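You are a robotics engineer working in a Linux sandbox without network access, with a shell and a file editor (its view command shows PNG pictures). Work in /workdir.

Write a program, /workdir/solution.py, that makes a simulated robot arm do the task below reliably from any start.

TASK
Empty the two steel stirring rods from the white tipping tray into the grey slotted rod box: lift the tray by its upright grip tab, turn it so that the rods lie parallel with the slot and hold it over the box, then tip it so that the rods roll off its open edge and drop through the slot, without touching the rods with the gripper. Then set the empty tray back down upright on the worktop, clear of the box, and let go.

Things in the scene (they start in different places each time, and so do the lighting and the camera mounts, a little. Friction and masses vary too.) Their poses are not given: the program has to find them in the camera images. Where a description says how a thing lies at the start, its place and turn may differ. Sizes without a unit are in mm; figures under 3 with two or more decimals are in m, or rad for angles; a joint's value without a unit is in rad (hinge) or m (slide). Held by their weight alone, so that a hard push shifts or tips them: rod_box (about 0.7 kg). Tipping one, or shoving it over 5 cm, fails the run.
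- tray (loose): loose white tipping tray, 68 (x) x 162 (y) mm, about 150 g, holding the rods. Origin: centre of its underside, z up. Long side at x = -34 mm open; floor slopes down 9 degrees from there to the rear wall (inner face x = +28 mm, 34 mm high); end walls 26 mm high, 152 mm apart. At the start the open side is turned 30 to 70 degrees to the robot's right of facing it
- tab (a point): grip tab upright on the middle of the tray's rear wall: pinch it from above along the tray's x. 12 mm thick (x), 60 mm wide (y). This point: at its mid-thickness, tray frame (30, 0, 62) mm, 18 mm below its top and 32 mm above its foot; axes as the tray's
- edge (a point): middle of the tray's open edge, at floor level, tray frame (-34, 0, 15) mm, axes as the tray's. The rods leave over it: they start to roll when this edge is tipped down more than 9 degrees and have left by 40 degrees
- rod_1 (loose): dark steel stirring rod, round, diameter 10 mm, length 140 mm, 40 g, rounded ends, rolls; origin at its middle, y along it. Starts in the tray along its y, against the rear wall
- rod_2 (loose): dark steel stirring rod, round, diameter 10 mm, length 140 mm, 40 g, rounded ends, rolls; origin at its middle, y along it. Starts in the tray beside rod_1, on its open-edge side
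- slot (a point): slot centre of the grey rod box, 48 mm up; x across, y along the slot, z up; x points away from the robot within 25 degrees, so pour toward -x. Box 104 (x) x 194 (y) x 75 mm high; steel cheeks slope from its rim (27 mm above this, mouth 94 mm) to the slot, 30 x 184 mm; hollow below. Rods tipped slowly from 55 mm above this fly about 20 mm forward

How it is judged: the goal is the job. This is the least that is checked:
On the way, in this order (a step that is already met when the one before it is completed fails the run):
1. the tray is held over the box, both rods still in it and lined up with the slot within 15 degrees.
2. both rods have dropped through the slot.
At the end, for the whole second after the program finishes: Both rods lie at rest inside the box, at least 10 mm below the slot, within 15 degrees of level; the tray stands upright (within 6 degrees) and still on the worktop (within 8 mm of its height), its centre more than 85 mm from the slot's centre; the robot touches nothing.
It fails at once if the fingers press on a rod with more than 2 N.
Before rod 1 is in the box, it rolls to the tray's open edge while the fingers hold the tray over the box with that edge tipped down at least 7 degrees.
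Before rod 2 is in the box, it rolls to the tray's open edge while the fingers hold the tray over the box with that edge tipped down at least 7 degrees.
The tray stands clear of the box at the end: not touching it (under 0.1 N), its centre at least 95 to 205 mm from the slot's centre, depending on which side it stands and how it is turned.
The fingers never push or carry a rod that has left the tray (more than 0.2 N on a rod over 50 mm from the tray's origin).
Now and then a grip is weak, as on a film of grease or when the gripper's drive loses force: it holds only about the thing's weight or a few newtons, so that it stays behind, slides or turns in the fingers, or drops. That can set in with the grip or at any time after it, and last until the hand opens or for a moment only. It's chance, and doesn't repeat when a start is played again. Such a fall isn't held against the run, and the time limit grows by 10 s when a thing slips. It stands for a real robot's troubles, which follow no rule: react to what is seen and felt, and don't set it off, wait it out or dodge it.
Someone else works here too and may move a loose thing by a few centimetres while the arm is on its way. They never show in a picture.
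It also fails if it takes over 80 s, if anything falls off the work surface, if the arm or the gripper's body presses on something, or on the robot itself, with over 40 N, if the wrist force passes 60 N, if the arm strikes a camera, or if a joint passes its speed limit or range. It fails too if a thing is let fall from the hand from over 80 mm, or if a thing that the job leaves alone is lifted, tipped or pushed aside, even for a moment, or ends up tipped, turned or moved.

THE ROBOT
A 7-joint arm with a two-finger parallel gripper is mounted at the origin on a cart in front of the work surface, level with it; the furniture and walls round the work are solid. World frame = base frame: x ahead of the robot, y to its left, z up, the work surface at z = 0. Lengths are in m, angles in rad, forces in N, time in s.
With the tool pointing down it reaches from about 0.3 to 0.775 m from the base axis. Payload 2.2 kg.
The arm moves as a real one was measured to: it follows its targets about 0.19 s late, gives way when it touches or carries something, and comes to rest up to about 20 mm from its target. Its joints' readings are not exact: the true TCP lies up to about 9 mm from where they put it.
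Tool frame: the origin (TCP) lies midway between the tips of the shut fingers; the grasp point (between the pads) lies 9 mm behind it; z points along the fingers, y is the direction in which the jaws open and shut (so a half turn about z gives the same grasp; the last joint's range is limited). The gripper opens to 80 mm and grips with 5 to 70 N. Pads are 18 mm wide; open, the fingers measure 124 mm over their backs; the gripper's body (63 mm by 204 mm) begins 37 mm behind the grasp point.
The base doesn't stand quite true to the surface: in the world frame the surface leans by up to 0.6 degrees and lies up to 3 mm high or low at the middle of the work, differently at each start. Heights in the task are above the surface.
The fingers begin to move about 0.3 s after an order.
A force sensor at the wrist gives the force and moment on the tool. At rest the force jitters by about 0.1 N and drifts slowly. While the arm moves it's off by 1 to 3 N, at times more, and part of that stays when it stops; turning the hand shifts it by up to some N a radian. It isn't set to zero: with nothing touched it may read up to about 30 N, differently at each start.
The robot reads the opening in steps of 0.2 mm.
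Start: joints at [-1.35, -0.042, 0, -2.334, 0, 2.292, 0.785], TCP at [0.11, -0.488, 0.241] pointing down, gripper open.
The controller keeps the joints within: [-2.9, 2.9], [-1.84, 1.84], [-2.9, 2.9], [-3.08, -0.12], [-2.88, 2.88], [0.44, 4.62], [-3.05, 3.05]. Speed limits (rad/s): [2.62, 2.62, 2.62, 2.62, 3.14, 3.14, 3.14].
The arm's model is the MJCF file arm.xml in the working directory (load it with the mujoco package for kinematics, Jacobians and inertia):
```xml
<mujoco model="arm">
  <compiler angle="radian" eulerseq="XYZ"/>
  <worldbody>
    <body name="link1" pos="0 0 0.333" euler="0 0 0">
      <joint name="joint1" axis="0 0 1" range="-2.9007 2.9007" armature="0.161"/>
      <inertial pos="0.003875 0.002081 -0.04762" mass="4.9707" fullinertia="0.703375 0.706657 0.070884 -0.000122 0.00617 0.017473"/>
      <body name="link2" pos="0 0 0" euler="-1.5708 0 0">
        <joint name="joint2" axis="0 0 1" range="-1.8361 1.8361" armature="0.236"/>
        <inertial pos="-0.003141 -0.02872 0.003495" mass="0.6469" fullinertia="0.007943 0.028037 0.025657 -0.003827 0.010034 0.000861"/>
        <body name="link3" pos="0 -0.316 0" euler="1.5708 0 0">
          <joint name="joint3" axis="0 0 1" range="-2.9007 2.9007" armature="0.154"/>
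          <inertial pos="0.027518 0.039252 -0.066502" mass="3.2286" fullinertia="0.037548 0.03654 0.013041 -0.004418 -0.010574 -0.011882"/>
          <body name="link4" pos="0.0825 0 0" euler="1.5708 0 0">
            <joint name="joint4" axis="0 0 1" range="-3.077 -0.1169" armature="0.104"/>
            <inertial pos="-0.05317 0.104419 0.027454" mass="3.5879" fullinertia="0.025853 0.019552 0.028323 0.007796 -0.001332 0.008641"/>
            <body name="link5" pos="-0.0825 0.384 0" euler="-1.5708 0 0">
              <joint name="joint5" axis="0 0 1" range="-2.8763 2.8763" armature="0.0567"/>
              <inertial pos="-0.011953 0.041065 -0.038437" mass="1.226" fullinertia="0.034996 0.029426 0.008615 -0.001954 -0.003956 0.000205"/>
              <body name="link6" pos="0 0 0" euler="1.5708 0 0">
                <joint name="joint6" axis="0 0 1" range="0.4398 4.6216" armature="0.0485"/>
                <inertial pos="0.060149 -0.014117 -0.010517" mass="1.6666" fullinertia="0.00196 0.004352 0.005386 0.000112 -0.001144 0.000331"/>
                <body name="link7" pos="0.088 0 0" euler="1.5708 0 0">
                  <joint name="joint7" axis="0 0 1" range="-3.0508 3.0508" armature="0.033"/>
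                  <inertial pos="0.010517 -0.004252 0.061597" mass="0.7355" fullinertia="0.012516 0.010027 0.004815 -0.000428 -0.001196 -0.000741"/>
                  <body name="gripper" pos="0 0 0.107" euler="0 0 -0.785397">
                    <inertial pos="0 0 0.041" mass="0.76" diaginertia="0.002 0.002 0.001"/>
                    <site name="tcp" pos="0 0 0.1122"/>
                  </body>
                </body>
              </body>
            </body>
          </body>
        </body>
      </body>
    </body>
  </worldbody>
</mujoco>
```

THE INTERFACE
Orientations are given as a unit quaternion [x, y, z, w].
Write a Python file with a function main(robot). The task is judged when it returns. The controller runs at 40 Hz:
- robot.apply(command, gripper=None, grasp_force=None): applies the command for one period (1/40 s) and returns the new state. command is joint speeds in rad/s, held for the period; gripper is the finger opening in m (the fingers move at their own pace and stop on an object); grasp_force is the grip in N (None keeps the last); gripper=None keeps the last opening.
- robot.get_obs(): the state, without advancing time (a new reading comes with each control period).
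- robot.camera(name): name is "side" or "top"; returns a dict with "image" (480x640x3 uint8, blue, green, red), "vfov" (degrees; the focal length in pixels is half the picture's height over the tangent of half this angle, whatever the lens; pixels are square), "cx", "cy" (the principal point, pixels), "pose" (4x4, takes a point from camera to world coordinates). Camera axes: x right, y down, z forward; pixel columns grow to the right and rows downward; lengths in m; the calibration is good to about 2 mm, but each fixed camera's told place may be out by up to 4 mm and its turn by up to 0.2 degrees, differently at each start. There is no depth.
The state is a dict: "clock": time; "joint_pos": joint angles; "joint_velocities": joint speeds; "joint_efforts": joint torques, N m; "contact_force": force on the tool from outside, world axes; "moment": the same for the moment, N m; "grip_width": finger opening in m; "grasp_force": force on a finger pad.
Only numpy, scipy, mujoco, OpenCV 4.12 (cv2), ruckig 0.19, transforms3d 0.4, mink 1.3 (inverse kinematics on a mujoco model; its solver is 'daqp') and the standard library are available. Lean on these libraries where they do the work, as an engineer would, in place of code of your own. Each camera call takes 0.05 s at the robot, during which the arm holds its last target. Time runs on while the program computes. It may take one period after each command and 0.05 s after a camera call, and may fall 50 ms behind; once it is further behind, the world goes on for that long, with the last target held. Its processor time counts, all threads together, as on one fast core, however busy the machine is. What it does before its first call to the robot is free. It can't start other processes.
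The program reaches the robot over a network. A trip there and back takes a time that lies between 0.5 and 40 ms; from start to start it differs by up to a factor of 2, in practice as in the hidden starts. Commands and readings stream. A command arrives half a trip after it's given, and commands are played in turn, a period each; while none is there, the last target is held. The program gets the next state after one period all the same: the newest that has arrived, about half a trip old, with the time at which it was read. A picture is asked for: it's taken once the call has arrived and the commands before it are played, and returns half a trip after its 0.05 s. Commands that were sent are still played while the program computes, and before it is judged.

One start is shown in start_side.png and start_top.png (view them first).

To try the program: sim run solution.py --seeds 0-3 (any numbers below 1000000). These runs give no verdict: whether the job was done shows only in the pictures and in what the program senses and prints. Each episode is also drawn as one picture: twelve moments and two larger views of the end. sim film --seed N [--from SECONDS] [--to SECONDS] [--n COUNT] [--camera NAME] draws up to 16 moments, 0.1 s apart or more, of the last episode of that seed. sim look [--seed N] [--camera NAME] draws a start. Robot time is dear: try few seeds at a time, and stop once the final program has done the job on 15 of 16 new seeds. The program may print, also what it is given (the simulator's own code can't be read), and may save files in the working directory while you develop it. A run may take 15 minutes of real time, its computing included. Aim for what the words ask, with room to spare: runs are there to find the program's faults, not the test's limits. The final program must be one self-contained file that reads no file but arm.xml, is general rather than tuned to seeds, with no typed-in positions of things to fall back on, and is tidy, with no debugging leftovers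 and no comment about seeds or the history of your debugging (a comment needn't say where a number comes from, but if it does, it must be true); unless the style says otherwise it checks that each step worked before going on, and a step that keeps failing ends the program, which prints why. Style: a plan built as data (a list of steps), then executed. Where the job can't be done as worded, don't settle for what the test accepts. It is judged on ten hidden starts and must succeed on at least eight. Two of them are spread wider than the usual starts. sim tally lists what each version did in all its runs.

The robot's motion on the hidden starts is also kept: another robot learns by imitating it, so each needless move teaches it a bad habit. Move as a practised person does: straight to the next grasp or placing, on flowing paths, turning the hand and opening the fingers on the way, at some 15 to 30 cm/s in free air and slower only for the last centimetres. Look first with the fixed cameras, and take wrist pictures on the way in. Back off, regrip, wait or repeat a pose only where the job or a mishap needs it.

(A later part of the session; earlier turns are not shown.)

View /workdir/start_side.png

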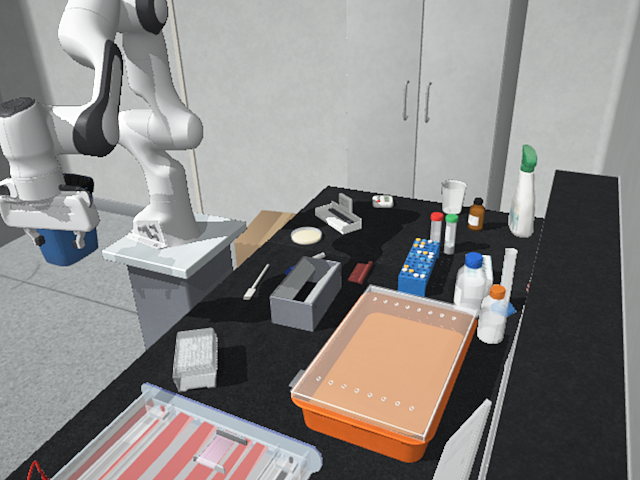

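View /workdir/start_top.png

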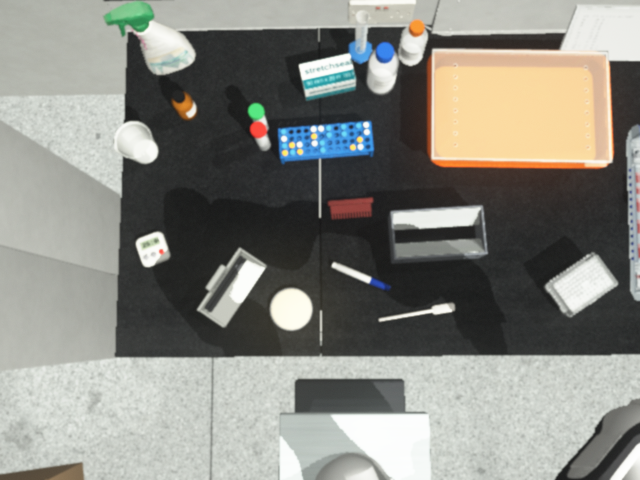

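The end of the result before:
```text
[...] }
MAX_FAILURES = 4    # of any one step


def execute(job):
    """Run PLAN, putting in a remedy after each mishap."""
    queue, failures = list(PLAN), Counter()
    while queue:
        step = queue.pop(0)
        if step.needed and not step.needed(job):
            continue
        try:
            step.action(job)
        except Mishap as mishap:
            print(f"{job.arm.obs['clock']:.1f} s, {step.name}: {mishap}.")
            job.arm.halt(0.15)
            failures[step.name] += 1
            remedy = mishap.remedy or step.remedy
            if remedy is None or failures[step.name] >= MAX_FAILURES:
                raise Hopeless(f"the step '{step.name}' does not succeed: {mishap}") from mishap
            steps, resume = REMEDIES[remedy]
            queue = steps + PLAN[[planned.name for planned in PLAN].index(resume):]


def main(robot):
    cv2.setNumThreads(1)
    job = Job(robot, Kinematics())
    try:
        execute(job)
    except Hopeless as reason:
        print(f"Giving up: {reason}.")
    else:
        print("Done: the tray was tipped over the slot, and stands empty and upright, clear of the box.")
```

```bash
cd /workdir; sed -n '/@cached_property/,/^class Job/p' solution.py; awk 'length>115{print FILENAME":"FNR": "length}' solution.py; sim tally | tail -20
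```

```text
    @cached_property
    def slopes(self):
        """The directions of the edges in the half-size picture."""
        small = cv2.resize(self.grey, None, fx=0.5, fy=0.5, interpolation=cv2.INTER_AREA)
        down, right = np.gradient(cv2.GaussianBlur(small, (0, 0), 0.6))
        return directions(right, down)

    def match(self, shape, T, reach):
        """Slide the outline of the shape at T over the picture, within reach (x, y) of T.

        Returns the best agreement and the pose, at the same height, that gives it.
        """
        points, normals, sure, _ = self.outline(shape, T)
        if sure.sum() < 20:
            return 0.0, T
        pixels = np.round((self.project(transform(T, points[sure])) - 0.5) / 2).astype(int)
        low = pixels.min(0)
        template = np.zeros((*(pixels.max(0) - low + 1)[::-1], 4), np.float32)
        np.add.at(template, tuple((pixels - low).T[::-1]), directions(*normals[sure].T))
        middle = transform(T, shape.corners.mean(0))
        area = self.project(middle + np.array([(a, b, 0) for a in (-1, 1) for b in (-1, 1)]) * (*reach, 0))
        shifts = (area - self.project(middle)) / 2
        u0, v0 = np.maximum(low + shifts.min(0), 0).astype(int)
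        u1, v1 = np.maximum(pixels.max(0) + shifts.max(0) + 2, 0).astype(int)
        window = self.slopes[v0:v1, u0:u1]
        if np.any(np.less(window.shape, template.shape)):
            return 0.0, T
        agreement = cv2.matchTemplate(window, template, cv2.TM_CCORR)
        allowed = cv2.convexHull(np.round(low + shifts - (u0, v0)).astype(np.int32))
        _, peak, _, at = cv2.minMaxLoc(agreement, cv2.fillConvexPoly(np.zeros(agreement.shape, np.uint8), allowed, 1))
        pixel = self.project(middle) + 2 * (np.add(at, (u0, v0)) - low)
        return peak / sure.sum(), pose(self.locate(pixel, middle[2]) - middle) @ T

    def search(self, shape, middle, reach, yaws):
        """The best fit of the shape standing on the worktop within reach (x, y) of middle."""
        matches = sorted((self.match(shape, pose(middle, yaw), reach) for yaw in yaws), key=lambda m: -m[0])
        return best_of(self.fit(shape, T, ON_WORKTOP) for _, T in matches[:4])

    def follow(self, shape, T):
        """Find again a thing that stood at T and may have been moved by a few centimetres."""
        yaws = coordinates(T)[3] + np.arange(-24, 25, 8) * DEG
        return best_of([self.fit(shape, T, ON_WORKTOP), self.search(shape, T[:3, 3], (0.07, 0.07), yaws)])

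    def shows_rods(self, T):
        """Whether a rod lies in the tray at T, darker than the tray's shaded faces; None if hidden."""
        corners = self.project(transform(T, FULL_TRAY.corners))
        grid = np.stack(np.meshgrid(*map(np.arange, corners.min(0), corners.max(0))), -1)
        rays = self.rays(grid.reshape(-1, 2))
        depth, flat, _ = FULL_TRAY.cast(T, self.eye, rays)
        for shape, at in self.blockers:
            if shape in (HAND, BOX):
                flat[shape.cast(at, self.eye, rays)[0] < depth] = 0
        flat, grey = flat.reshape(grid.shape[:2]), self.sample(grid)
        rods = grey[flat == ROD_SHADE]
        walls = grey[cv2.erode((flat == 1).astype(np.uint8), np.ones((3, 3))) > 0]
        if min(len(rods), len(walls)) < 40:
            return None
        return bool(np.percentile(rods, 25) < 0.68 * np.percentile(walls, 25))


class Worktop:
    """A map of how far each place on the dark worktop is from anything that stands on it."""
    CELL, ORIGIN, SIZE = 3 * MM, np.array([0.15, -0.65]), (260, 430)
    FOOTPRINT = np.array([(x, y, 0) for x in np.linspace(-34, 34, 7) for y in np.linspace(-81, 81, 15)]) * MM

    def __init__(self, top, tray):
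        places = np.zeros((*self.SIZE, 3))
        places[..., :2] = self.ORIGIN + self.CELL * np.moveaxis(np.indices(self.SIZE), 0, -1)
        value = top.image.max(2)
        tray_outline = cv2.convexHull(np.round(top.project(transform(tray, EMPTY_TRAY.corners))).astype(np.int32))
        dark = np.median(cv2.remap(value, top.project(places).astype(np.float32), None, cv2.INTER_LINEAR)[60:160, 80:350])
        free = (value < 1.4 * dark + 15).astype(np.uint8)
        cv2.fillConvexPoly(free, tray_outline, 1)
        cv2.polylines(free, [tray_outline], True, 1, 5)
        free = cv2.remap(free, top.project(places).astype(np.float32), None, cv2.INTER_NEAREST)
        self.room = cv2.distanceTransform(free, cv2.DIST_L2, 5) * self.CELL

    def free_spot(self, near, box):
        """The upright tray pose nearest to near that has room round it and is clear of the box."""
        steps = np.arange(-64, 65, 8) * MM
        shifts = np.stack(np.meshgrid(steps, steps), -1).reshape(-1, 2)
        centres = near[:2, 3] + shifts
        travel = np.linalg.norm(shifts, axis=1)
        crowding = np.maximum(BOX_CLEARANCE + 12 * MM - np.linalg.norm(centres - box[:2, 3], axis=1), 0)
        options = []
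        for turn in np.array([0, -20, 20]) * DEG:
            yaw = coordinates(near)[3] + turn
            points = centres[:, None] + transform(pose(yaw=yaw), self.FOOTPRINT)[:, :2]
            cells = np.clip((points - self.ORIGIN) / self.CELL + 0.5, 0, np.subtract(self.SIZE, 1)).astype(int)
            room = self.room[cells[..., 0], cells[..., 1]].min(1)
            cost = travel + 0.05 * abs(turn) + 20 * crowding + 6 * np.maximum(18 * MM - room, 0) + (room < 4 * MM)
            options.append((cost.min(), pose((*centres[cost.argmin()], 0), yaw)))
        return min(options, key=lambda option: option[0])[1]


def best_of(fits):
    return max(fits, key=lambda fit: fit.score)


# ---------------------------------------------------------------- motion

Pace = namedtuple("Pace", "speed acceleration turn_speed turn_acceleration")
FREE = Pace(0.30, 0.8, 1.3, 3.0)
LOADED = Pace(0.25, 0.6, 1.0, 2.0)      # well below the 1.5 m/s^2 that rolls the rods up the floor
VERTICAL = Pace(0.18, 0.8, 1.0, 3.0)
NEAR = Pace(0.10, 0.5, 0.8, 3.0)
TOUCH = Pace(0.03, 0.2, 0.5, 2.0)
TIPPING = Pace(0.05, 0.3, 0.42, 1.5)
LEVELLING = Pace(0.10, 0.5, 0.7, 2.0)
SPEED_LIMITS = np.array([2.62] * 4 + [3.14] * 3)
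RAMP_TIME = 0.2                         # to build up a stroke's acceleration


class Stroke:
    """A rest-to-rest change of the arm's coordinates, bent sideways by bow at its middle."""

    def __init__(self, change, pace, start, bow):
        self.change, self.start, self.bow = change, start, np.r_[bow, np.zeros(4)]
        size = np.array([np.linalg.norm(change[:3]) + 1e-3, np.linalg.norm(change[3:]) + 1e-2])
        limits = ruckig.InputParameter(1)
        limits.target_position = [1.0]
        limits.max_velocity = [min(pace[0::2] / size)]
        limits.max_acceleration = [min(pace[1::2] / size)]
        limits.max_jerk = [min(pace[1::2] / size) / RAMP_TIME]
        self.profile = ruckig.Trajectory(1)
        ruckig.Ruckig(1).calculate(limits, self.profile)
        self.end = start + self.profile.duration

    def remaining(self, time):
        s = self.profile.at_time(np.clip(time, self.start, self.end) - self.start)[0][0]
        return (1 - s) * self.change - 4 * s * (1 - s) * self.bow


class Kinematics:
    """Forward and inverse kinematics of the TCP."""

    def __init__(self):
        self.model = mujoco.MjModel.from_xml_path("arm.xml")
        self.state = mink.Configuration(self.model)
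        self.reach = mink.FrameTask("tcp", "site", position_cost=1.0, orientation_cost=0.3)
        self.elbow = mink.PostureTask(self.model, cost=[0, 0, 0.1, 0, 0, 0, 0])
        self.limits = [mink.ConfigurationLimit(self.model, min_distance_from_limits=0.08)]

    def tcp(self, q):
        self.state.update(q)
        return self.state.get_transform_frame_to_world("tcp", "site").as_matrix()

    def joints(self, tcp, q, swivel=None):
        """The joint angles nearest q that put the TCP at the pose tcp, and joint 3 at swivel if given."""
        self.state.update(q)
        self.reach.set_target(mink.SE3.from_matrix(tcp))
        tasks = [self.reach]
        if swivel is not None:
            self.elbow.set_target(np.full(7, swivel))
            tasks.append(self.elbow)
        for _ in range(2):
            step = mink.solve_ik(self.state, tasks, 1.0, "daqp", 3e-4, limits=self.limits)
            self.state.integrate_inplace(step, 1.0)
        return self.state.q


class Servo:
    """Turns the wanted joint angles into joint speed commands.

    The arm hangs on its targets by springs and dampers, in the joints and at the flange, and its
    joints rub; the figures were fitted to recorded moves. The targets lead the wanted motion by
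    the stretch that it needs, and a slow integrator trims what is left, such as a load's sag.
    """
    JOINT_SPRINGS, FLANGE_SPRINGS = np.diag([40, 30, 50, 25, 35, 25, 10]), np.repeat([400, 15], 3)
    JOINT_DAMPERS, FLANGE_DAMPERS = np.diag([4, 6, 5, 5, 3, 2, 1]), np.repeat([37, 2], 3)
    FRICTION = np.array([0.7, 1.15, 0.8, 0.8, 0.55, 0.6, 0.4])
    SMOOTHING, DELAY = 0.08, 0.09           # s
    TRIM_GAIN, MAX_TRIM = 2.5, 0.05
    REVERSAL = 0.002                        # joint travel over which the friction turns round

    def __init__(self, model, obs):
        self.model, self.data = model, mujoco.MjData(model)
        self.smooth = self.target = np.array(obs["joint_pos"])
        self.speed, self.rub, self.trim = np.zeros((3, 7))
        self.history = [(obs["clock"], self.smooth)]

    def stretch(self, acceleration):
        model, data = self.model, self.data
        data.qpos[:] = self.smooth
        mujoco.mj_forward(model, data)
        J, inertial = np.zeros((6, 7)), np.zeros(7)
        mujoco.mj_jacBody(model, data, J[:3], J[3:], model.body("gripper").id)
        mujoco.mj_mulM(model, data, inertial, acceleration)
        springs = self.JOINT_SPRINGS + J.T * self.FLANGE_SPRINGS @ J
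        dampers = self.JOINT_DAMPERS + J.T * self.FLANGE_DAMPERS @ J
        return np.linalg.solve(springs, inertial + dampers @ self.speed + self.FRICTION * self.rub)

    def command(self, wanted, obs):
        speed = (wanted - self.smooth) / (self.SMOOTHING + DT)
        acceleration, self.speed = (speed - self.speed) / DT, speed
        self.smooth = self.smooth + speed * DT
        self.rub += (np.sign(speed) - self.rub) * np.minimum(np.abs(speed) * DT / self.REVERSAL, 0.3)
        self.history = self.history[-10:] + [(obs["clock"] + DT, self.smooth)]
        times, past = zip(*self.history)
        self.expected = np.array([np.interp(obs["clock"] - self.DELAY, times, q) for q in np.transpose(past)])
        error = np.clip(self.expected - obs["joint_pos"], -0.015, 0.015)
        self.trim = np.clip(self.trim + self.TRIM_GAIN * DT * error, -self.MAX_TRIM, self.MAX_TRIM)
        span = self.model.jnt_range
        target = np.clip(self.smooth + self.stretch(acceleration) + self.trim, span[:, 0] + 0.03, span[:, 1] - 0.03)
        command = (target - self.target) / DT
        command /= max(1.0, np.max(np.abs(command) / SPEED_LIMITS) / 0.75)
        self.target = self.target + command * DT
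        return command


class Arm:
    """Plays strokes on the robot.

    The hand's pose is given as that of a tray held in the ideal grip. The arm's coordinates are
    those of that tray's open edge, so that tipping pivots about the edge, and the elbow's swivel.
    """

    def __init__(self, robot, kinematics):
        self.robot, self.kinematics = robot, kinematics
        self.obs = robot.get_obs()
        self.q = np.array(self.obs["joint_pos"])
        self.forces = deque([self.obs["contact_force"]], maxlen=3)
        self.servo = Servo(kinematics.model, self.obs)
        self.time, self.strokes = 0.0, []
        self.rate = 1.0                     # the strokes' clock slows if a joint would have to hurry
        self.opening, self.grip_force = None, None
        self.use_side(1)

    def use_side(self, side):
        """Choose between the two grips that are half a turn apart; the arm must be at rest."""
        self.side = side
        self.tool = TAB @ pose(-PAD_TO_TCP * UP, -side * np.pi / 2, 0, np.pi)
        self.goal = np.r_[coordinates(self.kinematics.tcp(self.q) @ inv(self.tool) @ EDGE), self.q[2]]
        # Count the yaw as the last joint does, so that no turn runs into its limit.
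        natural = self.q[0] + self.q[2] - self.q[6] + np.pi / 4 + side * np.pi / 2
        self.goal[3] += 2 * np.pi * np.round((natural - self.goal[3]) / (2 * np.pi))

    def joints_for(self, x, q, swivelling):
        tcp = pose(x[:3], *x[3:6]) @ inv(EDGE) @ self.tool
        return self.kinematics.joints(tcp, q, x[6] if swivelling else None)

    def rehearse(self, route, swivel):
        """The most that a joint turns in an eighth of the route's last leg; inf if a limit is near."""
        path, here, span = [self.q], self.goal, self.kinematics.model.jnt_range
        for there in (np.r_[coordinates(T @ EDGE), swivel] for T in route):
            for x in np.linspace(here, there, 9)[1:]:
                path.append(self.joints_for(x, path[-1], there[6] != here[6]))
            here = there
        if np.any(path[8:] < span[:, 0] + 0.2) or np.any(path[8:] > span[:, 1] - 0.2):
            return np.inf
        return np.abs(np.diff(path[-9:], axis=0)).max()

    def choose_posture(self, route):
        """Pick the grip and return the swivel that suit the route, the nearest ones first.

        Tipping can lead past a straight wrist, which makes joints 5 and 7 whirl; swinging the
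        elbow out beforehand keeps clear of that.
        """
        tried, first = [], self.side
        for swivel in (0, 0.3, -0.3, 0.6, -0.6, 0.9, -0.9):
            for side in (first, -first):
                self.use_side(side)
                tried.append((self.rehearse(route, swivel), side, swivel))
                if np.isfinite(tried[-1][0]):
                    break
            if tried[-1][0] < 0.27:
                break
        _, side, swivel = min(tried, key=lambda option: option[0])
        self.use_side(side)
        return swivel

    @property
    def hand(self):
        return self.kinematics.tcp(np.array(self.obs["joint_pos"])) @ inv(self.tool)

    @property
    def destination(self):
        return pose(self.goal[:3], *self.goal[3:6]) @ inv(EDGE)

    @property
    def force(self):
        """The wrist force, without the single-reading spikes of an impact."""
        return np.median(self.forces, 0)

    @property
    def time_left(self):
        return max([stroke.end for stroke in self.strokes], default=self.time) - self.time

    def move(self, T, pace, delay=0.0, bow=(0, 0, 0), swivel=None):
        """Add a stroke, on top of those under way, so that the hand ends at T."""
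        goal = np.r_[coordinates(T @ EDGE), self.goal[6] if swivel is None else swivel]
        self.strokes.append(Stroke(goal - self.goal, pace, self.time + delay, bow))
        self.goal = goal

    def reference(self):
        return self.goal - sum(stroke.remaining(self.time) for stroke in self.strokes)

    def halt(self, over=0.0):
        """Brake along the path for this long, and drop what is left of the strokes."""
        for rate in np.linspace(self.rate, 0, round(over / DT) + 1)[1:] if self.strokes else ():
            self.rate = rate
            self.tick()
        self.goal, self.strokes, self.rate = self.reference(), [], 1.0

    def photograph(self, camera):
        """A picture, and the hand's pose at the moment it was taken."""
        before, shot = self.obs, self.robot.camera(camera)
        self.obs = self.robot.get_obs()
        share = max(0.0, 1 - CAMERA_TIME / max(self.obs["clock"] - before["clock"], CAMERA_TIME))
        q = (1 - share) * np.array(before["joint_pos"]) + share * np.array(self.obs["joint_pos"])
        return shot, self.kinematics.tcp(q) @ inv(self.tool)

    def tick(self):
        """One control period."""
        self.time += DT * self.rate
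        self.strokes = [stroke for stroke in self.strokes if stroke.end > self.time]
        x = self.reference()
        last, self.q = self.q, self.joints_for(x, self.q, x[6] != self.goal[6])
        haste = np.max(np.abs(self.q - last) / DT / SPEED_LIMITS) / 0.55
        self.rate = min(1.0, self.rate + 0.1, self.rate / max(haste, 1e-6))
        command = self.servo.command(self.q, self.obs)
        self.obs = self.robot.apply(command, gripper=self.opening, grasp_force=self.grip_force)
        self.forces.append(self.obs["contact_force"])

    def run(self, until, timeout=8.0, watch=None):
        """Play until the condition holds (True) or the timeout passes (False); watch may raise."""
        for _ in range(round(timeout / DT)):
            if until():
                return True
            self.tick()
            if watch:
                watch()
        return until()

    def near_destination(self, tolerance):
        return np.linalg.norm((self.hand @ TAB - self.destination @ TAB)[:3, 3]) < tolerance

    def finish(self, watch=None):
        """Play the strokes out and give the arm a moment to arrive."""
        self.run(lambda: not self.strokes, watch=watch)
        self.run(lambda: self.near_destination(5 * MM), 0.6, watch)


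# ---------------------------------------------------------------- the job

WORK_MIDDLE, WORK_REACH = (0.52, 0.0, 0.0), (0.28, 0.5)     # the part of the worktop within reach
OPENING = 56 * MM
GRIP_FORCE, FULL_FORCE = 45.0, 70.0
TAB_WIDTHS = (9 * MM, 16 * MM)      # finger openings that mean the tab is held
HOVER = 55 * MM                     # above the grip: the fingertips clear the tab and the box
CARRY_HEIGHT = 102 * MM             # of the tray's underside; the box is 75 mm high
ROLLING_TIP, POUR_TIP = 15 * DEG, 41 * DEG
BASE_CLEARANCE = 0.40               # the hand's way to the tray bends out to this from the base
BUMP_FORCE, TOUCH_FORCE = 9.0, 2.5


class Job:
solution.py:290: 118
solution.py:331: 122
solution.py:464: 116
solution.py:782: 120
versions 1-3: 22 runs
version 4, dev.py: 8 runs, on seeds 2-9; peak wrist force 8 N, highest fall 48 mm, largest shift of a thing to be left alone 0 mm
version 5, i1.py: 1 runs, on seeds 11; peak wrist force 13 N, highest fall 2 mm, largest shift of a thing to be left alone 0 mm
version 6, i2.py: 1 runs, on seeds 12; peak wrist force 4 N, highest fall 70 mm, largest shift of a thing to be left alone 0 mm
version 7, i3.py: 1 runs, on seeds 13; peak wrist force 4 N, highest fall 64 mm, largest shift of a thing to be left alone 19 mm
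version 8, i4.py: 1 runs, on seeds 14; peak wrist force 4 N, highest fall 39 mm, largest shift of a thing to be left alone 0 mm
version 9, i1.py: 1 runs, on seeds 11; peak wrist force 8 N, highest fall 37 mm, largest shift of a thing to be left alone 0 mm
version 10, i2.py: 1 runs, on seeds 12; peak wrist force 10 N, highest fall 29 mm, largest shift of a thing to be left alone 0 mm
version 11, i3.py: 1 runs, on seeds 10; peak wrist force 10 N, highest fall 41 mm, largest shift of a thing to be left alone 0 mm
version 12, dev.py: 6 runs, on seeds 13-18; peak wrist force 13 N, highest fall 41 mm, largest shift of a thing to be left alone 0 mm
version 13, i1.py: 1 runs, on seeds 19; peak wrist force 6 N, highest fall 31 mm, largest shift of a thing to be left alone 0 mm
version 14, i2.py: 1 runs, on seeds 18; peak wrist force 5 N, highest fall 35 mm, largest shift of a thing to be left alone 0 mm
version 15, i3.py: 1 runs, on seeds 20; peak wrist force 3 N, highest fall 43 mm, largest shift of a thing to be left alone 0 mm
The program as it stands hasn't run.
```

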